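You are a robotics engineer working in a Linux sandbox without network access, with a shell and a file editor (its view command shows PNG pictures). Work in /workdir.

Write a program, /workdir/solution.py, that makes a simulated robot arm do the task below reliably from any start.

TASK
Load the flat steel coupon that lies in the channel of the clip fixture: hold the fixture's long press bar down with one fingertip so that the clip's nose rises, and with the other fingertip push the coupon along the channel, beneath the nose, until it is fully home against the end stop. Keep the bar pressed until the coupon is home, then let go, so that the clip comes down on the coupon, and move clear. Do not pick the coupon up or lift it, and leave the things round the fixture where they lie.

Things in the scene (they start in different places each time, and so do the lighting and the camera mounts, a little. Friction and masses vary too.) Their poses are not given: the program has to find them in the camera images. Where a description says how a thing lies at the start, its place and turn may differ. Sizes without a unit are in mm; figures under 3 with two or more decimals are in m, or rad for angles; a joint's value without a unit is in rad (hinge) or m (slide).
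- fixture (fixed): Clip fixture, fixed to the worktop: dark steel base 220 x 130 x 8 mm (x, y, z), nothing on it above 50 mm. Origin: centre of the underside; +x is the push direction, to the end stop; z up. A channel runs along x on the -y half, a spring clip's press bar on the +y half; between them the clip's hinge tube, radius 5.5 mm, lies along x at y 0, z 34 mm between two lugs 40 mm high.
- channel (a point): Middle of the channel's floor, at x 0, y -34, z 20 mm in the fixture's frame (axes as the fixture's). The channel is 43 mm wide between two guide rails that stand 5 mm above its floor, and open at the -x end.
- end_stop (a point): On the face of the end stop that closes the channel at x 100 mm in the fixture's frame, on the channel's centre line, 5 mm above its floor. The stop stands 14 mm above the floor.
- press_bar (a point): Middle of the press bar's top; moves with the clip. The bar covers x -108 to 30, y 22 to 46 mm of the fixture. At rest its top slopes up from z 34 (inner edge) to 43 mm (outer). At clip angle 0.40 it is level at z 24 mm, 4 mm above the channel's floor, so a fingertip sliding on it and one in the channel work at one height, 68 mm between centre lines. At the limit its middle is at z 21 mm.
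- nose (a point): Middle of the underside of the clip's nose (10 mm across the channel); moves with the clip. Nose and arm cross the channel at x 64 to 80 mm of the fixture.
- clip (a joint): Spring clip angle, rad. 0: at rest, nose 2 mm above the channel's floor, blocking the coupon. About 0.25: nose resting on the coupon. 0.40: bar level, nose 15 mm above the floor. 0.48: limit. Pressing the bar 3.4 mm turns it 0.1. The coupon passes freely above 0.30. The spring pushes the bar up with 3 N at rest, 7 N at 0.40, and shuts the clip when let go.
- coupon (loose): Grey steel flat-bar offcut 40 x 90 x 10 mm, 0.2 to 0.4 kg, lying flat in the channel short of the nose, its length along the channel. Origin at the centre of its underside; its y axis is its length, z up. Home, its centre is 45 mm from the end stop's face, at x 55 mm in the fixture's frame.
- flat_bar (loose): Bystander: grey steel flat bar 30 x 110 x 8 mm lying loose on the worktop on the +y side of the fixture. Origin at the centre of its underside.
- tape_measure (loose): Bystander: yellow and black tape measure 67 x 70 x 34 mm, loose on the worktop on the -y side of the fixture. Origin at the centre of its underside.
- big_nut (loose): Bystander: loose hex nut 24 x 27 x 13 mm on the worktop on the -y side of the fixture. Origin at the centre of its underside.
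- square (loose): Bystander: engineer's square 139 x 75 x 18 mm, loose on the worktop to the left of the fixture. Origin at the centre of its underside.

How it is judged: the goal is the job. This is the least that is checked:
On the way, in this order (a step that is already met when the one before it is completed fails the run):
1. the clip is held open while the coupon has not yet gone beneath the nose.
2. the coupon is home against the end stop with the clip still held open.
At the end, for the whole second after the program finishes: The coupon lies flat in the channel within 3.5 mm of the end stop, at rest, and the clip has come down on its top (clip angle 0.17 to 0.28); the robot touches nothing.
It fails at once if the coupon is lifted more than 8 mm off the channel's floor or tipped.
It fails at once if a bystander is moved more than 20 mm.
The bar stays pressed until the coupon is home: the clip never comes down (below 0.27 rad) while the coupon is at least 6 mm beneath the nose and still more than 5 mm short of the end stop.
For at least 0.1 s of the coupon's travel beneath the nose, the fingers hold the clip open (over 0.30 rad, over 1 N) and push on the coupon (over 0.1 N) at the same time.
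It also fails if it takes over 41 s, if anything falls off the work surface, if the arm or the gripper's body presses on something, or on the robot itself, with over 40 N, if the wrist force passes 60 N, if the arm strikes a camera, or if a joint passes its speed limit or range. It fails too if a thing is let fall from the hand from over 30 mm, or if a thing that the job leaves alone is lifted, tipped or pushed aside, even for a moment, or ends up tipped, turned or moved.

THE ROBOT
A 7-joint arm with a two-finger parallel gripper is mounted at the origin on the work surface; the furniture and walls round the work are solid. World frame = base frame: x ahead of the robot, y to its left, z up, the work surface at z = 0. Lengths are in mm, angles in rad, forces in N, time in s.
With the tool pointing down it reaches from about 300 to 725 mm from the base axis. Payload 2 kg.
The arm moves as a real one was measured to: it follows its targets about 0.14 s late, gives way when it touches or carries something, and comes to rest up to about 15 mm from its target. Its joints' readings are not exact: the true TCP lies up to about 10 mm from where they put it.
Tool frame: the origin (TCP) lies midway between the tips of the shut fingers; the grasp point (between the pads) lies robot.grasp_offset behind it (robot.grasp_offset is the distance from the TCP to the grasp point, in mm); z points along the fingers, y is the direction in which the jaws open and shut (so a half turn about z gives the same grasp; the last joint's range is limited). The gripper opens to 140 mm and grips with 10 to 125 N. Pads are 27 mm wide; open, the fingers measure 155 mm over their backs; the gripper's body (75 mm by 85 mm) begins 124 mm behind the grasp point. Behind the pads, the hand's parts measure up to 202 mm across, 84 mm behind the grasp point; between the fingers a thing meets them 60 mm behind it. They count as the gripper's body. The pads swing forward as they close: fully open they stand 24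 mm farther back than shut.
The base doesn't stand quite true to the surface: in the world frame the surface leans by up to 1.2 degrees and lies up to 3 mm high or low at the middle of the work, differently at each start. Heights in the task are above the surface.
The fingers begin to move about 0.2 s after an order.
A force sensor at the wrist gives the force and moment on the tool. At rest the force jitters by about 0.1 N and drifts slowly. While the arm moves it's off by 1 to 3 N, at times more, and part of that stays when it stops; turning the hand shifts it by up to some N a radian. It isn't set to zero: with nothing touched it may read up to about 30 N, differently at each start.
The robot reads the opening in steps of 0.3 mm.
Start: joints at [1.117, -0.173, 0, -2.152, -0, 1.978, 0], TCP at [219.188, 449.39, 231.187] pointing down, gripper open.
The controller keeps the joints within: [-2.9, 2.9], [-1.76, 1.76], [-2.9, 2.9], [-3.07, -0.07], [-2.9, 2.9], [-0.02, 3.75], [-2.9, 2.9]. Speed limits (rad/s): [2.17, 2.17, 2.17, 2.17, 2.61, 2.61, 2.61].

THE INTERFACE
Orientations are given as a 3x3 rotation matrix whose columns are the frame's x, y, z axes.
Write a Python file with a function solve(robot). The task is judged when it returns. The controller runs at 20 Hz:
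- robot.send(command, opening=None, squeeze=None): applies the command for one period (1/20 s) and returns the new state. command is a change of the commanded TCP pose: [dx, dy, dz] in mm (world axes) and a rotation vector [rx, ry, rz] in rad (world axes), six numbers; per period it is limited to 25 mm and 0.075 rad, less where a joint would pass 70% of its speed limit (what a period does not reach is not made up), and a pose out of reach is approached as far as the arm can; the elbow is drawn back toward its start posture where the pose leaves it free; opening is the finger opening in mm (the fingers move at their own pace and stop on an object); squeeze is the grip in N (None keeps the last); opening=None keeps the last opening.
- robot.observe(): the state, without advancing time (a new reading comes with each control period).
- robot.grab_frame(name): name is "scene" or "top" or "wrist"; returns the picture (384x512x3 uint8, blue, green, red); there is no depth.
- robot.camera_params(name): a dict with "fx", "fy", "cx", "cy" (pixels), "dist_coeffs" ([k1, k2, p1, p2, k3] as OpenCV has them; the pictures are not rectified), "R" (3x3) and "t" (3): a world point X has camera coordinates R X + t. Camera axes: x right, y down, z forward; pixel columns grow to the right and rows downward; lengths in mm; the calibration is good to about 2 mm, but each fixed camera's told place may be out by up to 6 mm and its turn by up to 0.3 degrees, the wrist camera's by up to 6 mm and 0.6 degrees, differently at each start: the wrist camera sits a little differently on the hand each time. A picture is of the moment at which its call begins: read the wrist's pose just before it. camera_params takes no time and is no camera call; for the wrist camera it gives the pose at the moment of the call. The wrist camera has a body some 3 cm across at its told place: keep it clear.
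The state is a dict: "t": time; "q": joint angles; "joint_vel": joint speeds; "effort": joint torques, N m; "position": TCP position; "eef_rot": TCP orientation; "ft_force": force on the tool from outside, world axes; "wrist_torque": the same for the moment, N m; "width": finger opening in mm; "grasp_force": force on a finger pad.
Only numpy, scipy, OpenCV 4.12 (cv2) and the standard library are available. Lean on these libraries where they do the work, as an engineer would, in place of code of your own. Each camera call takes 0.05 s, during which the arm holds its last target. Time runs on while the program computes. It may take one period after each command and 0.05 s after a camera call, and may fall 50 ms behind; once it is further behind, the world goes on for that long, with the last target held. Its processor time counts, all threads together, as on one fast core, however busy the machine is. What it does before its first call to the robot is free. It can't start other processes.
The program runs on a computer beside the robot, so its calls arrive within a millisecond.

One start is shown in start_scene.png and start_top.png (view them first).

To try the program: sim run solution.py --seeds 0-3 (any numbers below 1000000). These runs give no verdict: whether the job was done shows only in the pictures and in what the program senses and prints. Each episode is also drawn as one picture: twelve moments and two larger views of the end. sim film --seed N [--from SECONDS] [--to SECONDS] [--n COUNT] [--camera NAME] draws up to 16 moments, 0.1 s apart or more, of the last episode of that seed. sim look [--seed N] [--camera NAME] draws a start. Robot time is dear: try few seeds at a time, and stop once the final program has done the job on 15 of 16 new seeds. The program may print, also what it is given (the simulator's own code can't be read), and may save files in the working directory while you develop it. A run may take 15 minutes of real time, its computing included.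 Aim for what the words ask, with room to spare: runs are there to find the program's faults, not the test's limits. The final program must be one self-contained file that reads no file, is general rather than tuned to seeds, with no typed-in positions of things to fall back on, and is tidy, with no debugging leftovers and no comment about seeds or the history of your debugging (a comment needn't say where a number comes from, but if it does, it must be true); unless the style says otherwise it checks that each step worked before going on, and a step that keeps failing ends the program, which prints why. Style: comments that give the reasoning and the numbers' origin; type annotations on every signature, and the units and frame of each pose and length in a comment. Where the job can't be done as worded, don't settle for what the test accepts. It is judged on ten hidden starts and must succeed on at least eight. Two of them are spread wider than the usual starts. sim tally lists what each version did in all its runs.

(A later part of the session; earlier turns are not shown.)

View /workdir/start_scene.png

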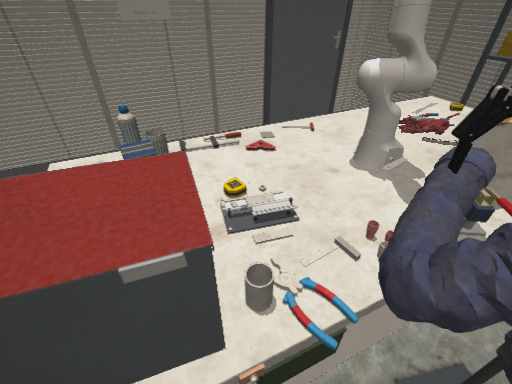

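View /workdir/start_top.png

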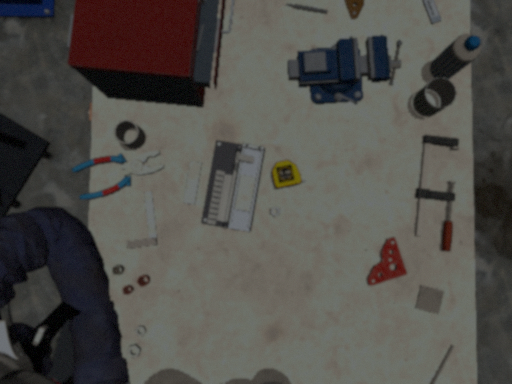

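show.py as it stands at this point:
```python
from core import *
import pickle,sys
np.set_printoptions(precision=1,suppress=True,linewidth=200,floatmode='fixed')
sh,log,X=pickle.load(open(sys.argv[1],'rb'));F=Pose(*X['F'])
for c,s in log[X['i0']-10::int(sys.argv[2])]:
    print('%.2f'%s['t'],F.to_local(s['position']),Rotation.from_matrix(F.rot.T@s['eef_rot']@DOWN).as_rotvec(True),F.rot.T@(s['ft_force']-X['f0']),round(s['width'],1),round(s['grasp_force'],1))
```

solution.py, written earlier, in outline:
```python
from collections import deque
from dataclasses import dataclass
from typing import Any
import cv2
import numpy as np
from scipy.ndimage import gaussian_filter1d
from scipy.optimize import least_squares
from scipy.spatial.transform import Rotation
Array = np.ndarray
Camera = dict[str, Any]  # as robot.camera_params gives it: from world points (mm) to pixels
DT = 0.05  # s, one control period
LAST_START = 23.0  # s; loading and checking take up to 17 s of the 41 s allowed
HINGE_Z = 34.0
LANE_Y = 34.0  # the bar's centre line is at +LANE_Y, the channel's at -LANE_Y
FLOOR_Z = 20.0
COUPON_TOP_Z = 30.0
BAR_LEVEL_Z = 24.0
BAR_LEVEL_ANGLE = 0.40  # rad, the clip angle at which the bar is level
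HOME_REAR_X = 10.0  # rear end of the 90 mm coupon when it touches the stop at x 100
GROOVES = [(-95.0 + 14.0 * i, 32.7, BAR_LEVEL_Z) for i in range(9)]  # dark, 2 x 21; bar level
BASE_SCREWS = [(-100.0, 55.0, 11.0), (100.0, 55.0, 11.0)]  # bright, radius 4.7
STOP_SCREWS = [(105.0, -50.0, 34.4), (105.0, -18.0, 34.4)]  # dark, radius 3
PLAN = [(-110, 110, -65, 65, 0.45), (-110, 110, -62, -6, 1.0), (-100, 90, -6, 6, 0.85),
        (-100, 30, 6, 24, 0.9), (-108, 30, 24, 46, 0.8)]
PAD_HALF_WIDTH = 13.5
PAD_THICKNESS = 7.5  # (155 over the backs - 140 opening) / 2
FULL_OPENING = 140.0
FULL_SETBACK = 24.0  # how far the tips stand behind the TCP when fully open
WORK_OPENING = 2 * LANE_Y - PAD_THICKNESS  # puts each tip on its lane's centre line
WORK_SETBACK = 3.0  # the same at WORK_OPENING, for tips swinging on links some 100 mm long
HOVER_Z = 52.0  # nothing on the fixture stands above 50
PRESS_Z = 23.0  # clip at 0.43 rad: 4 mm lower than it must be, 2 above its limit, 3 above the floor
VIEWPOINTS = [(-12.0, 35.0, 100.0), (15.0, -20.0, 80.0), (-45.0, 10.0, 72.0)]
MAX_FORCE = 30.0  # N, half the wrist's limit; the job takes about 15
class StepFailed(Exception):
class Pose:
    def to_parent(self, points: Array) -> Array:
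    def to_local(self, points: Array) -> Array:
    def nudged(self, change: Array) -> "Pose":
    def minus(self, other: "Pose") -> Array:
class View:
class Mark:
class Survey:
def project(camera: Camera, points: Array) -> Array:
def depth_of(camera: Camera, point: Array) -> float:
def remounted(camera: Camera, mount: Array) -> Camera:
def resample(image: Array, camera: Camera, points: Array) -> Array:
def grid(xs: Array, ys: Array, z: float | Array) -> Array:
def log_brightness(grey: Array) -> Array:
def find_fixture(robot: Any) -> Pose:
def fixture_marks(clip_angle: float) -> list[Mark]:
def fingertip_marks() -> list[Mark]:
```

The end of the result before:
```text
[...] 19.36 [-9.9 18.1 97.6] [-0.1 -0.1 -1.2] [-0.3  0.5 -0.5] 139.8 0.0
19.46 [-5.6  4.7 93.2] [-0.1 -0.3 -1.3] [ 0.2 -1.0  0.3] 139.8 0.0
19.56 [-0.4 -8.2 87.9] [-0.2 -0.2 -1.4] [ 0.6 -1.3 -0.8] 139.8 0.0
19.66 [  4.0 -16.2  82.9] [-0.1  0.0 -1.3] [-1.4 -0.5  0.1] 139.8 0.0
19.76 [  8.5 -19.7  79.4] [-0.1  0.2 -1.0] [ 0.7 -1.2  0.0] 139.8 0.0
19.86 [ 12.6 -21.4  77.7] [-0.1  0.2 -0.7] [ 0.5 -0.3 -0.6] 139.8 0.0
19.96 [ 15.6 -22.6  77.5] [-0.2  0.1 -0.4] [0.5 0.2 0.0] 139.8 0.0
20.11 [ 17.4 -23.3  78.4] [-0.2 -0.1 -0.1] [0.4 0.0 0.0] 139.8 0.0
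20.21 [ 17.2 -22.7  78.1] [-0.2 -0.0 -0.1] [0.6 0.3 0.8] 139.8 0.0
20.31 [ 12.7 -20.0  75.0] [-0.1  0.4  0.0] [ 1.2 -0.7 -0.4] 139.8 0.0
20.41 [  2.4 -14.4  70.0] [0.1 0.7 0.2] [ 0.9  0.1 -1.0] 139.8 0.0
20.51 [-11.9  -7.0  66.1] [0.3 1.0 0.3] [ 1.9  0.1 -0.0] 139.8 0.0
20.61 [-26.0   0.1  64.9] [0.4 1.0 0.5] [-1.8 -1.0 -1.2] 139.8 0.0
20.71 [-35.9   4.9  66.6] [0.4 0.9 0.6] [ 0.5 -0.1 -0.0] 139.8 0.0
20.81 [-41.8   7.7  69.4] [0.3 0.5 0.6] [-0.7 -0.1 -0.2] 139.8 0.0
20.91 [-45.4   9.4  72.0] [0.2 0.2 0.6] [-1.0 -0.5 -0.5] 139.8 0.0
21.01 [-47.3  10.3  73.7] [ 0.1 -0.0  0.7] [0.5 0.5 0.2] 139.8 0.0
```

```bash
cd /workdir; cat > exp2.py <<'E'

def solve(robot):
    rough=find_fixture(robot); arm=Arm(robot); sv=first_survey(arm,rough); F=sv.fixture; x=-85
    _X.update(F=(F.rot,F.pos),m=sv.mount,i0=len(robot.log)+20)
    arm.move(tips_at(F,x,46),70,hold=1,opening=WORK_OPENING); arm.zero_force(); _X['f0']=arm.force_zero
    arm.look(); n=0
    for z in np.arange(46,14,-.2):
        arm.step(tips_at(F,x,z)); n+=1
        if n%10==0 and z<36: arm.look()
        if arm.force[2]>25: break
    arm.look()
    arm.move(tips_at(F,x,70),30)
E
sed -n '1,/^_pb=/p' rec.py | head -n -1 > rec0.py; cat solution.py exp2.py rec0.py > run.py; sim run run.py --seeds 1-2 | tee out.txt
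cat > ang.py <<'E'
from solution import *
import pickle,sys
np.set_printoptions(precision=2,suppress=True,linewidth=200)
sh,log,X=pickle.load(open(sys.argv[1],'rb'));F=Pose(*X['F']);m=X['m']
for n,im,c,st in sh[5:]:
    g=log_brightness(cv2.cvtColor(im,cv2.COLOR_BGR2GRAY));cam=remounted(c,m)
    A=np.arange(-.04,.56,.01)
    # coherence of the groove pattern on the bar plane, as a function of the angle
    sc=[sum(match_mark(g,cam,F,q,1).max(1)[1] for q in [fixture_marks(a)[i] for i in (0,5,6,7,8)]) for a in A]
    tip=F.to_local(st['position']+st['eef_rot']@[0,0,-3])
    print('%.2f'%st['t'],tip,(st['ft_force']-X['f0'])@F.rot,'angle %.2f'%A[np.argmax(sc)],round(max(sc),1),st['width'])
import matplotlib
E
for f in $(grep -o 'd/r.*pkl' out.txt); do python3 ang.py $f 2>&1 | grep -v -i -e matplotlib -e Trace -e File; python3 show.py $f 3 | sed -n '12,70p'; done
```

```text
seed 1: ran (19.51 s, 0.16 s of it while the program computed)
  peaks (forces smoothed over 0.04 s; joint_speed as a share of its limit): {'wrist_N': 27.36, 'joint_speed': 0.26}
  printed:
    top camera: fixture at (512, 32) mm, 0.38 rad, match 0.86
    wrist camera: coupon 63.0 mm from the stop, clip at -0.00 rad
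    d/r30962661.pkl
seed 2: ran (20.69 s, 0.14 s of it while the program computed)
  peaks (forces smoothed over 0.04 s; joint_speed as a share of its limit): {'wrist_N': 22.11, 'joint_speed': 0.34}
  printed:
    top camera: fixture at (600, -128) mm, -0.38 rad, match 0.84
    wrist camera: coupon 55.0 mm from the stop, clip at -0.00 rad
    d/r38053188.pkl
seed 1 drawn, picture: /workdir/pics/film_7_1.png
seed 2 drawn, picture: /workdir/pics/film_7_2.png
2 run
8.21 [-87.08  -0.36  46.52] [-0.11  0.03 -0.13] angle 0.01 3.8 60.37799999999999
11.26 [-83.83  -0.24  35.26] [-1.03  0.59  4.06] angle 0.14 3.6 60.37799999999999
11.81 [-83.89  -0.25  33.6 ] [-0.9   0.57  4.03] angle 0.19 3.7 60.37799999999999
12.36 [-83.94  -0.39  31.47] [-0.41  0.44  4.9 ] angle 0.25 3.6 60.37799999999999
12.91 [-84.    -0.61  29.52] [-0.25  0.22  5.57] angle 0.31 3.6 60.37799999999999
13.46 [-84.04  -0.9   27.62] [-0.12 -0.4   6.53] angle 0.36 3.5 60.37799999999999
14.01 [-84.07  -1.25  25.85] [-0.1  -0.96  7.23] angle 0.41 3.5 60.37799999999999
14.56 [-84.08  -1.53  24.58] [-0.52 -1.25  9.16] angle 0.45 3.4 60.37799999999999
15.11 [-84.1   -1.95  23.11] [-1.65 -2.72 12.69] angle 0.50 3.4 60.37799999999999
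15.66 [-84.12  -1.83  22.95] [-2.52 -3.21 16.77] angle 0.51 3.4 60.37799999999999
16.21 [-84.12  -1.77  22.7 ] [-4.86 -3.66 23.51] angle 0.51 3.4 60.37799999999999
16.36 [-84.09  -1.74  22.64] [-5.26 -3.57 25.28] angle 0.52 3.4 60.37799999999999
8.51 [-86.8  -0.6  43.8] [-0.3 -0.2  0.2] [-0.0 -0.2  0.1] 60.4 0.0
8.66 [-86.4  -0.9  44.0] [-0.4 -0.2  0.2] [-0.3  0.0 -0.0] 60.4 0.0
8.81 [-86.2  -0.6  44.1] [-0.3 -0.2  0.1] [0.2 0.0 0.0] 60.4 0.0
8.96 [-86.0  -0.1  44.1] [-0.2 -0.3  0.0] [-0.3  0.2 -0.0] 60.4 0.0
9.11 [-86.2   0.5  43.3] [-0.1 -0.2 -0.0] [-0.2 -0.5  0.0] 60.4 0.0
9.26 [-86.6   0.7  41.6] [-0.0 -0.0 -0.0] [0.2 0.1 0.3] 60.4 0.0
9.41 [-86.6   0.6  39.7] [ 0.1  0.2 -0.0] [ 0.0  0.4 -0.1] 60.4 0.0
9.56 [-86.4   0.5  38.3] [ 0.1  0.3 -0.0] [0.4 0.0 0.3] 60.4 0.0
9.71 [-85.6   0.2  37.5] [0.1 0.3 0.0] [0.2 0.1 0.3] 60.4 0.0
9.86 [-85.2   0.1  37.2] [0.1 0.2 0.0] [-0.7  0.3  1.4] 60.4 0.6
10.01 [-85.1  -0.0  37.3] [0.1 0.2 0.0] [-0.4  0.1  0.1] 60.4 0.1
10.16 [-83.8  -0.5  36.9] [0.0 0.0 0.0] [-0.8  0.0  2.5] 60.4 1.1
10.31 [-83.9  -0.5  36.9] [0.0 0.0 0.0] [-0.9  0.2  2.5] 60.4 1.1
10.46 [-83.9  -0.5  36.9] [0.0 0.0 0.0] [-1.0  0.4  2.5] 60.4 1.1
10.61 [-83.8  -0.5  36.7] [0.0 0.0 0.0] [-0.9  0.3  2.7] 60.4 1.2
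10.76 [-83.8  -0.4  35.7] [0.0 0.0 0.0] [-1.5  0.7  2.7] 60.4 1.3
10.91 [-83.8  -0.3  34.4] [0.0 0.1 0.0] [-0.9  0.5  3.5] 60.4 1.5
11.06 [-83.8  -0.3  33.3] [0.1 0.1 0.0] [-1.6  0.7  3.6] 60.4 1.6
11.21 [-83.8  -0.2  32.5] [0.0 0.0 0.0] [-1.3  0.5  4.1] 60.4 1.7
11.41 [-83.8  -0.2  31.8] [-0.0 -0.1  0.0] [-0.9  0.4  3.4] 60.4 1.8
11.56 [-83.9  -0.2  31.5] [-0.0 -0.1  0.0] [-1.0  0.3  4.0] 60.4 1.9
11.71 [-83.9  -0.3  31.0] [-0.0 -0.2 -0.0] [-0.9  0.3  4.0] 60.4 2.0
11.91 [-83.9  -0.3  30.2] [-0.0 -0.2 -0.0] [-0.9  0.6  4.6] 60.4 2.1
12.06 [-83.9  -0.3  29.7] [-0.0 -0.1 -0.0] [-0.7  0.4  4.7] 60.4 2.2
12.21 [-83.9  -0.3  29.1] [-0.0 -0.1 -0.0] [-0.7  0.6  4.9] 60.4 2.3
12.36 [-83.9  -0.4  28.5] [-0.0 -0.1 -0.0] [-0.4  0.4  4.9] 60.4 2.4
12.56 [-84.0  -0.5  27.8] [-0.0 -0.1 -0.0] [-0.4  0.2  5.2] 60.4 2.5
12.71 [-84.0  -0.5  27.3] [-0.1 -0.1 -0.0] [-0.6  0.1  6.1] 60.4 2.6
12.86 [-84.0  -0.6  26.7] [-0.1 -0.1 -0.0] [-0.6  0.4  5.7] 60.4 2.7
13.06 [-84.0  -0.7  26.0] [-0.1 -0.1 -0.0] [-0.6  0.1  5.9] 60.4 2.8
13.21 [-84.0  -0.7  25.5] [-0.1 -0.1 -0.1] [-0.4 -0.0  6.5] 60.4 2.9
13.36 [-84.0  -0.8  25.0] [-0.1 -0.1 -0.1] [-0.2 -0.2  6.4] 60.4 3.0
13.56 [-84.0  -1.0  24.3] [-0.1 -0.1 -0.0] [-0.2 -0.3  6.8] 60.4 3.2
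13.71 [-84.0  -1.0  23.8] [-0.1 -0.1 -0.0] [-0.3 -0.5  6.6] 60.4 3.3
13.86 [-84.0  -1.1  23.4] [-0.1 -0.1 -0.0] [ 0.1 -0.5  6.6] 60.4 3.5
14.01 [-84.1  -1.3  22.8] [-0.1 -0.2 -0.0] [-0.1 -1.0  7.2] 60.4 3.7
14.21 [-84.1  -1.3  22.4] [-0.1 -0.2 -0.0] [-0.3 -1.0  8.1] 60.4 3.9
14.36 [-84.1  -1.4  22.1] [-0.1 -0.2 -0.0] [-0.6 -1.2  8.6] 60.4 4.2
14.51 [-84.1  -1.5  21.7] [-0.1 -0.2 -0.0] [-0.3 -1.1  8.8] 60.4 4.5
14.71 [-84.1  -1.6  21.2] [-0.1 -0.2 -0.0] [-0.6 -1.7  9.5] 60.4 4.8
14.86 [-84.1  -1.8  20.7] [-0.1 -0.2 -0.0] [-0.6 -2.2 10.3] 60.4 5.0
15.01 [-84.1  -2.0  20.1] [-0.1 -0.2 -0.0] [-1.3 -2.6 11.9] 60.4 5.9
15.21 [-84.1  -1.9  20.1] [-0.1 -0.2 -0.0] [-1.8 -2.7 12.7] 60.4 6.3
15.36 [-84.1  -1.9  20.1] [-0.1 -0.2 -0.0] [-1.7 -2.9 13.5] 60.4 6.7
15.51 [-84.1  -1.9  20.0] [-0.1 -0.2 -0.0] [-2.1 -2.9 15.2] 60.4 7.4
15.66 [-84.1  -1.8  20.0] [-0.1 -0.2 -0.0] [-2.5 -3.2 16.8] 60.4 8.2
15.86 [-84.1  -1.8  19.9] [-0.1 -0.2  0.0] [-3.3 -3.2 18.5] 60.4 9.2
16.01 [-84.1  -1.8  19.8] [-0.1 -0.2  0.0] [-3.9 -3.6 20.6] 60.4 10.2
16.16 [-84.1  -1.8  19.7] [-0.1 -0.2  0.0] [-4.4 -3.5 22.7] 60.4 11.3
16.36 [-84.1  -1.7  19.6] [-0.1 -0.2  0.0] [-5.3 -3.6 25.3] 60.4 12.6
16.56 [-84.1  -1.7  19.6] [-0.1 -0.2  0.0] [-5.6 -3.6 26.2] 60.4 13.2
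16.71 [-84.1  -1.7  19.6] [-0.1 -0.2  0.0] [-5.5 -3.6 26.3] 60.4 13.1
16.86 [-84.1  -1.7  19.6] [-0.1 -0.2  0.0] [-5.6 -3.7 26.4] 60.4 13.1
17.01 [-84.1  -1.7  19.6] [-0.1 -0.2  0.0] [-5.7 -3.8 26.5] 60.4 13.1
17.16 [-84.1  -1.7  19.8] [-0.1 -0.2  0.0] [-4.1 -4.3 21.8] 60.4 10.7
17.31 [-84.1  -1.7  20.0] [-0.1 -0.2  0.1] [-1.9 -5.1 15.2] 60.4 7.5
17.46 [-84.2  -1.6  20.4] [-0.1 -0.2  0.1] [-0.2 -5.4 11.1] 60.4 5.4
17.61 [-84.1  -0.6  23.6] [0.0 0.1 0.2] [ 0.3 -4.4  7.3] 60.4 3.8
17.76 [-84.1   0.2  28.5] [0.1 0.2 0.3] [ 1.8 -4.5  4.8] 60.4 2.8
8.89 [-87.25  -0.22  47.28] [-0.14  0.13  0.12] angle 0.03 4.2 60.37799999999999
11.94 [-83.8    0.56  35.46] [-0.74 -0.13  3.49] angle 0.13 4.1 60.37799999999999
12.49 [-83.89   0.6   33.65] [-0.21 -0.13  3.66] angle 0.18 4.1 60.37799999999999
13.04 [-83.9    0.55  31.48] [-0.44  0.52  4.39] angle 0.24 4.1 60.37799999999999
13.59 [-83.95   0.41  29.44] [-0.57 -0.01  4.49] angle 0.29 4.1 60.37799999999999
14.14 [-83.98   0.18  27.43] [0.3  1.07 5.46] angle 0.35 4.0 60.37799999999999
14.69 [-83.99  -0.14  25.48] [0.57 0.9  5.86] angle 0.41 3.9 60.37799999999999
15.24 [-84.03  -0.54  23.61] [0.09 0.29 6.65] angle 0.46 3.8 60.37799999999999
15.79 [-84.06  -0.83  22.4 ] [ 0.19 -0.28  8.51] angle 0.50 3.8 60.37799999999999
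16.34 [-84.06  -1.2   20.99] [-0.29 -1.45 11.28] angle 0.54 3.8 60.37799999999999
16.89 [-84.11  -1.14  20.8 ] [-1.09 -2.41 15.02] angle 0.55 3.7 60.37799999999999
17.44 [-84.15  -1.07  20.54] [-2.7  -3.4  20.59] angle 0.55 3.7 60.37799999999999
17.49 [-84.16  -1.07  20.52] [-2.81 -3.37 21.38] angle 0.55 3.7 60.37799999999999
9.14 [-85.8  -0.0  45.2] [ 0.1 -0.3  0.0] [ 0.4  0.1 -0.2] 60.4 0.0
9.29 [-85.8  -0.0  45.3] [ 0.1 -0.3  0.0] [ 0.1 -0.0 -0.2] 60.4 0.0
9.44 [-85.9  -0.1  44.9] [ 0.1 -0.3  0.1] [0.4 0.1 0.1] 60.4 0.0
9.59 [-86.2  -0.2  43.5] [ 0.1 -0.2  0.1] [-0.0 -0.5 -0.1] 60.4 0.0
9.74 [-86.2  -0.3  41.4] [0.0 0.0 0.1] [ 0.5  0.1 -0.3] 60.4 0.0
9.89 [-85.8  -0.3  39.7] [-0.0  0.1  0.1] [-0.0  0.1 -0.4] 60.4 0.0
10.04 [-85.5  -0.2  38.7] [-0.0  0.2  0.1] [-0.2  0.3  0.2] 60.4 0.0
10.19 [-85.5  -0.2  38.3] [-0.1  0.2  0.0] [-0.1 -0.2 -0.1] 60.4 0.0
10.34 [-85.2  -0.1  38.3] [-0.0  0.2  0.0] [-0.0 -0.1  0.1] 60.4 0.0
10.49 [-84.6   0.0  38.1] [-0.0  0.1 -0.0] [-0.2 -0.2 -0.3] 60.4 0.0
10.64 [-84.1   0.1  37.4] [-0.0  0.0 -0.0] [ 0.1  0.1 -0.3] 60.4 0.0
10.79 [-83.9   0.1  36.5] [-0.0  0.0 -0.0] [ 0.0 -0.1 -0.1] 60.4 0.0
10.94 [-83.8   0.2  36.2] [-0.0  0.0 -0.0] [-0.8 -0.2  1.9] 60.4 0.9
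11.09 [-83.8   0.2  36.2] [-0.0  0.0 -0.0] [-0.8 -0.2  1.8] 60.4 0.9
11.24 [-83.8   0.2  36.2] [ 0.0  0.0 -0.0] [-0.7 -0.4  2.0] 60.4 0.9
11.39 [-83.8   0.2  36.2] [-0.0  0.0  0.0] [-1.1 -0.6  2.3] 60.4 1.1
11.54 [-83.8   0.2  35.6] [0.0 0.0 0.0] [-0.8 -0.4  2.6] 60.4 1.2
11.69 [-83.8   0.4  34.5] [0.0 0.0 0.0] [-1.2 -0.4  2.7] 60.4 1.3
11.84 [-83.8   0.5  33.1] [0.0 0.0 0.0] [-0.8 -0.2  3.2] 60.4 1.5
12.04 [-83.8   0.6  32.1] [ 0.0 -0.1  0.0] [-0.9 -0.2  3.4] 60.4 1.6
12.19 [-83.8   0.6  31.7] [ 0.0 -0.1 -0.0] [-0.9  0.2  3.6] 60.4 1.6
12.34 [-83.9   0.6  31.3] [ 0.1 -0.2 -0.0] [-0.6  0.2  3.5] 60.4 1.7
12.49 [-83.9   0.6  30.6] [ 0.1 -0.2 -0.0] [-0.2 -0.1  3.7] 60.4 1.8
12.69 [-83.9   0.6  29.8] [ 0.1 -0.2 -0.0] [-0.5  0.1  4.2] 60.4 1.8
12.84 [-83.9   0.6  29.3] [ 0.1 -0.1 -0.0] [-0.3  0.8  4.2] 60.4 1.9
12.99 [-83.9   0.6  28.7] [ 0.0 -0.1 -0.0] [-0.2  0.3  4.4] 60.4 2.0
13.19 [-83.9   0.5  27.9] [ 0.0 -0.1 -0.0] [-0.2  0.2  4.1] 60.4 2.1
13.34 [-83.9   0.5  27.4] [ 0.0 -0.1 -0.0] [-0.2  0.4  4.5] 60.4 2.1
13.49 [-83.9   0.4  26.9] [ 0.0 -0.1 -0.0] [-0.2  0.5  4.7] 60.4 2.2
13.69 [-83.9   0.4  26.0] [ 0.0 -0.1 -0.0] [-0.1  0.6  4.9] 60.4 2.3
13.84 [-84.0   0.3  25.6] [ 0.0 -0.1 -0.0] [0.1 0.7 4.8] 60.4 2.4
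13.99 [-84.0   0.2  25.1] [ 0.0 -0.1 -0.0] [0.1 0.9 5.1] 60.4 2.5
14.14 [-84.0   0.2  24.4] [ 0.0 -0.1 -0.0] [0.3 1.1 5.5] 60.4 2.5
14.34 [-84.0   0.1  23.7] [ 0.0 -0.1 -0.0] [0.3 1.2 4.9] 60.4 2.6
14.49 [-84.0  -0.0  23.3] [ 0.0 -0.1 -0.0] [0.5 0.8 5.6] 60.4 2.7
14.64 [-84.0  -0.1  22.7] [ 0.0 -0.1 -0.0] [0.1 1.2 5.8] 60.4 2.8
14.84 [-84.0  -0.2  21.9] [ 0.0 -0.1 -0.0] [0.4 0.5 5.7] 60.4 3.0
14.99 [-84.0  -0.3  21.5] [-0.0 -0.1 -0.0] [0.3 0.3 6.2] 60.4 3.1
15.14 [-84.0  -0.4  21.0] [-0.0 -0.1 -0.0] [0.6 0.7 6.5] 60.4 3.2
15.34 [-84.0  -0.6  20.3] [-0.0 -0.1 -0.0] [0.3 0.4 6.9] 60.4 3.4
15.49 [-84.0  -0.7  20.1] [-0.0 -0.1 -0.0] [0.3 0.1 7.6] 60.4 3.6
15.64 [-84.0  -0.7  19.8] [-0.0 -0.1 -0.0] [ 0.2 -0.1  8.0] 60.4 3.8
15.79 [-84.1  -0.8  19.4] [-0.0 -0.1 -0.0] [ 0.2 -0.3  8.5] 60.4 4.1
15.99 [-84.1  -1.0  18.8] [-0.0 -0.1 -0.0] [ 0.1 -0.7  8.8] 60.4 4.3
16.14 [-84.1  -1.2  18.2] [-0.0 -0.1 -0.0] [-0.0 -0.7  9.3] 60.4 4.5
16.29 [-84.1  -1.2  18.0] [-0.1 -0.1 -0.0] [-0.4 -1.0 11.2] 60.4 5.5
16.49 [-84.1  -1.2  18.0] [-0.1 -0.1 -0.0] [-0.2 -1.3 11.3] 60.4 5.6
16.64 [-84.1  -1.2  17.9] [-0.0 -0.1 -0.0] [-0.4 -1.6 12.8] 60.4 6.2
16.79 [-84.1  -1.2  17.8] [-0.0 -0.1 -0.0] [-0.7 -1.9 14.0] 60.4 6.9
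16.99 [-84.1  -1.1  17.8] [-0.0 -0.2 -0.0] [-1.2 -2.3 15.9] 60.4 7.7
17.14 [-84.1  -1.1  17.7] [-0.0 -0.2 -0.0] [-1.5 -2.3 17.2] 60.4 8.5
17.29 [-84.1  -1.1  17.6] [-0.0 -0.2 -0.0] [-2.2 -2.8 18.9] 60.4 9.4
17.44 [-84.1  -1.1  17.5] [-0.0 -0.2 -0.0] [-2.7 -3.4 20.6] 60.4 10.3
17.69 [-84.1  -1.1  17.5] [-0.0 -0.2 -0.0] [-2.9 -3.5 21.7] 60.4 10.7
17.84 [-84.2  -1.1  17.5] [-0.0 -0.2 -0.0] [-2.9 -3.3 21.7] 60.4 10.7
17.99 [-84.2  -1.1  17.5] [-0.0 -0.2 -0.0] [-3.0 -3.6 21.8] 60.4 10.7
18.14 [-84.1  -1.0  17.5] [-0.0 -0.2 -0.0] [-2.8 -3.5 21.2] 60.4 10.5
18.29 [-84.1  -1.0  17.7] [-0.0 -0.2 -0.0] [-2.0 -3.5 17.4] 60.4 8.5
18.44 [-84.1  -1.0  17.9] [-0.0 -0.2 -0.0] [ 0.1 -3.0 12.6] 60.4 6.0
```

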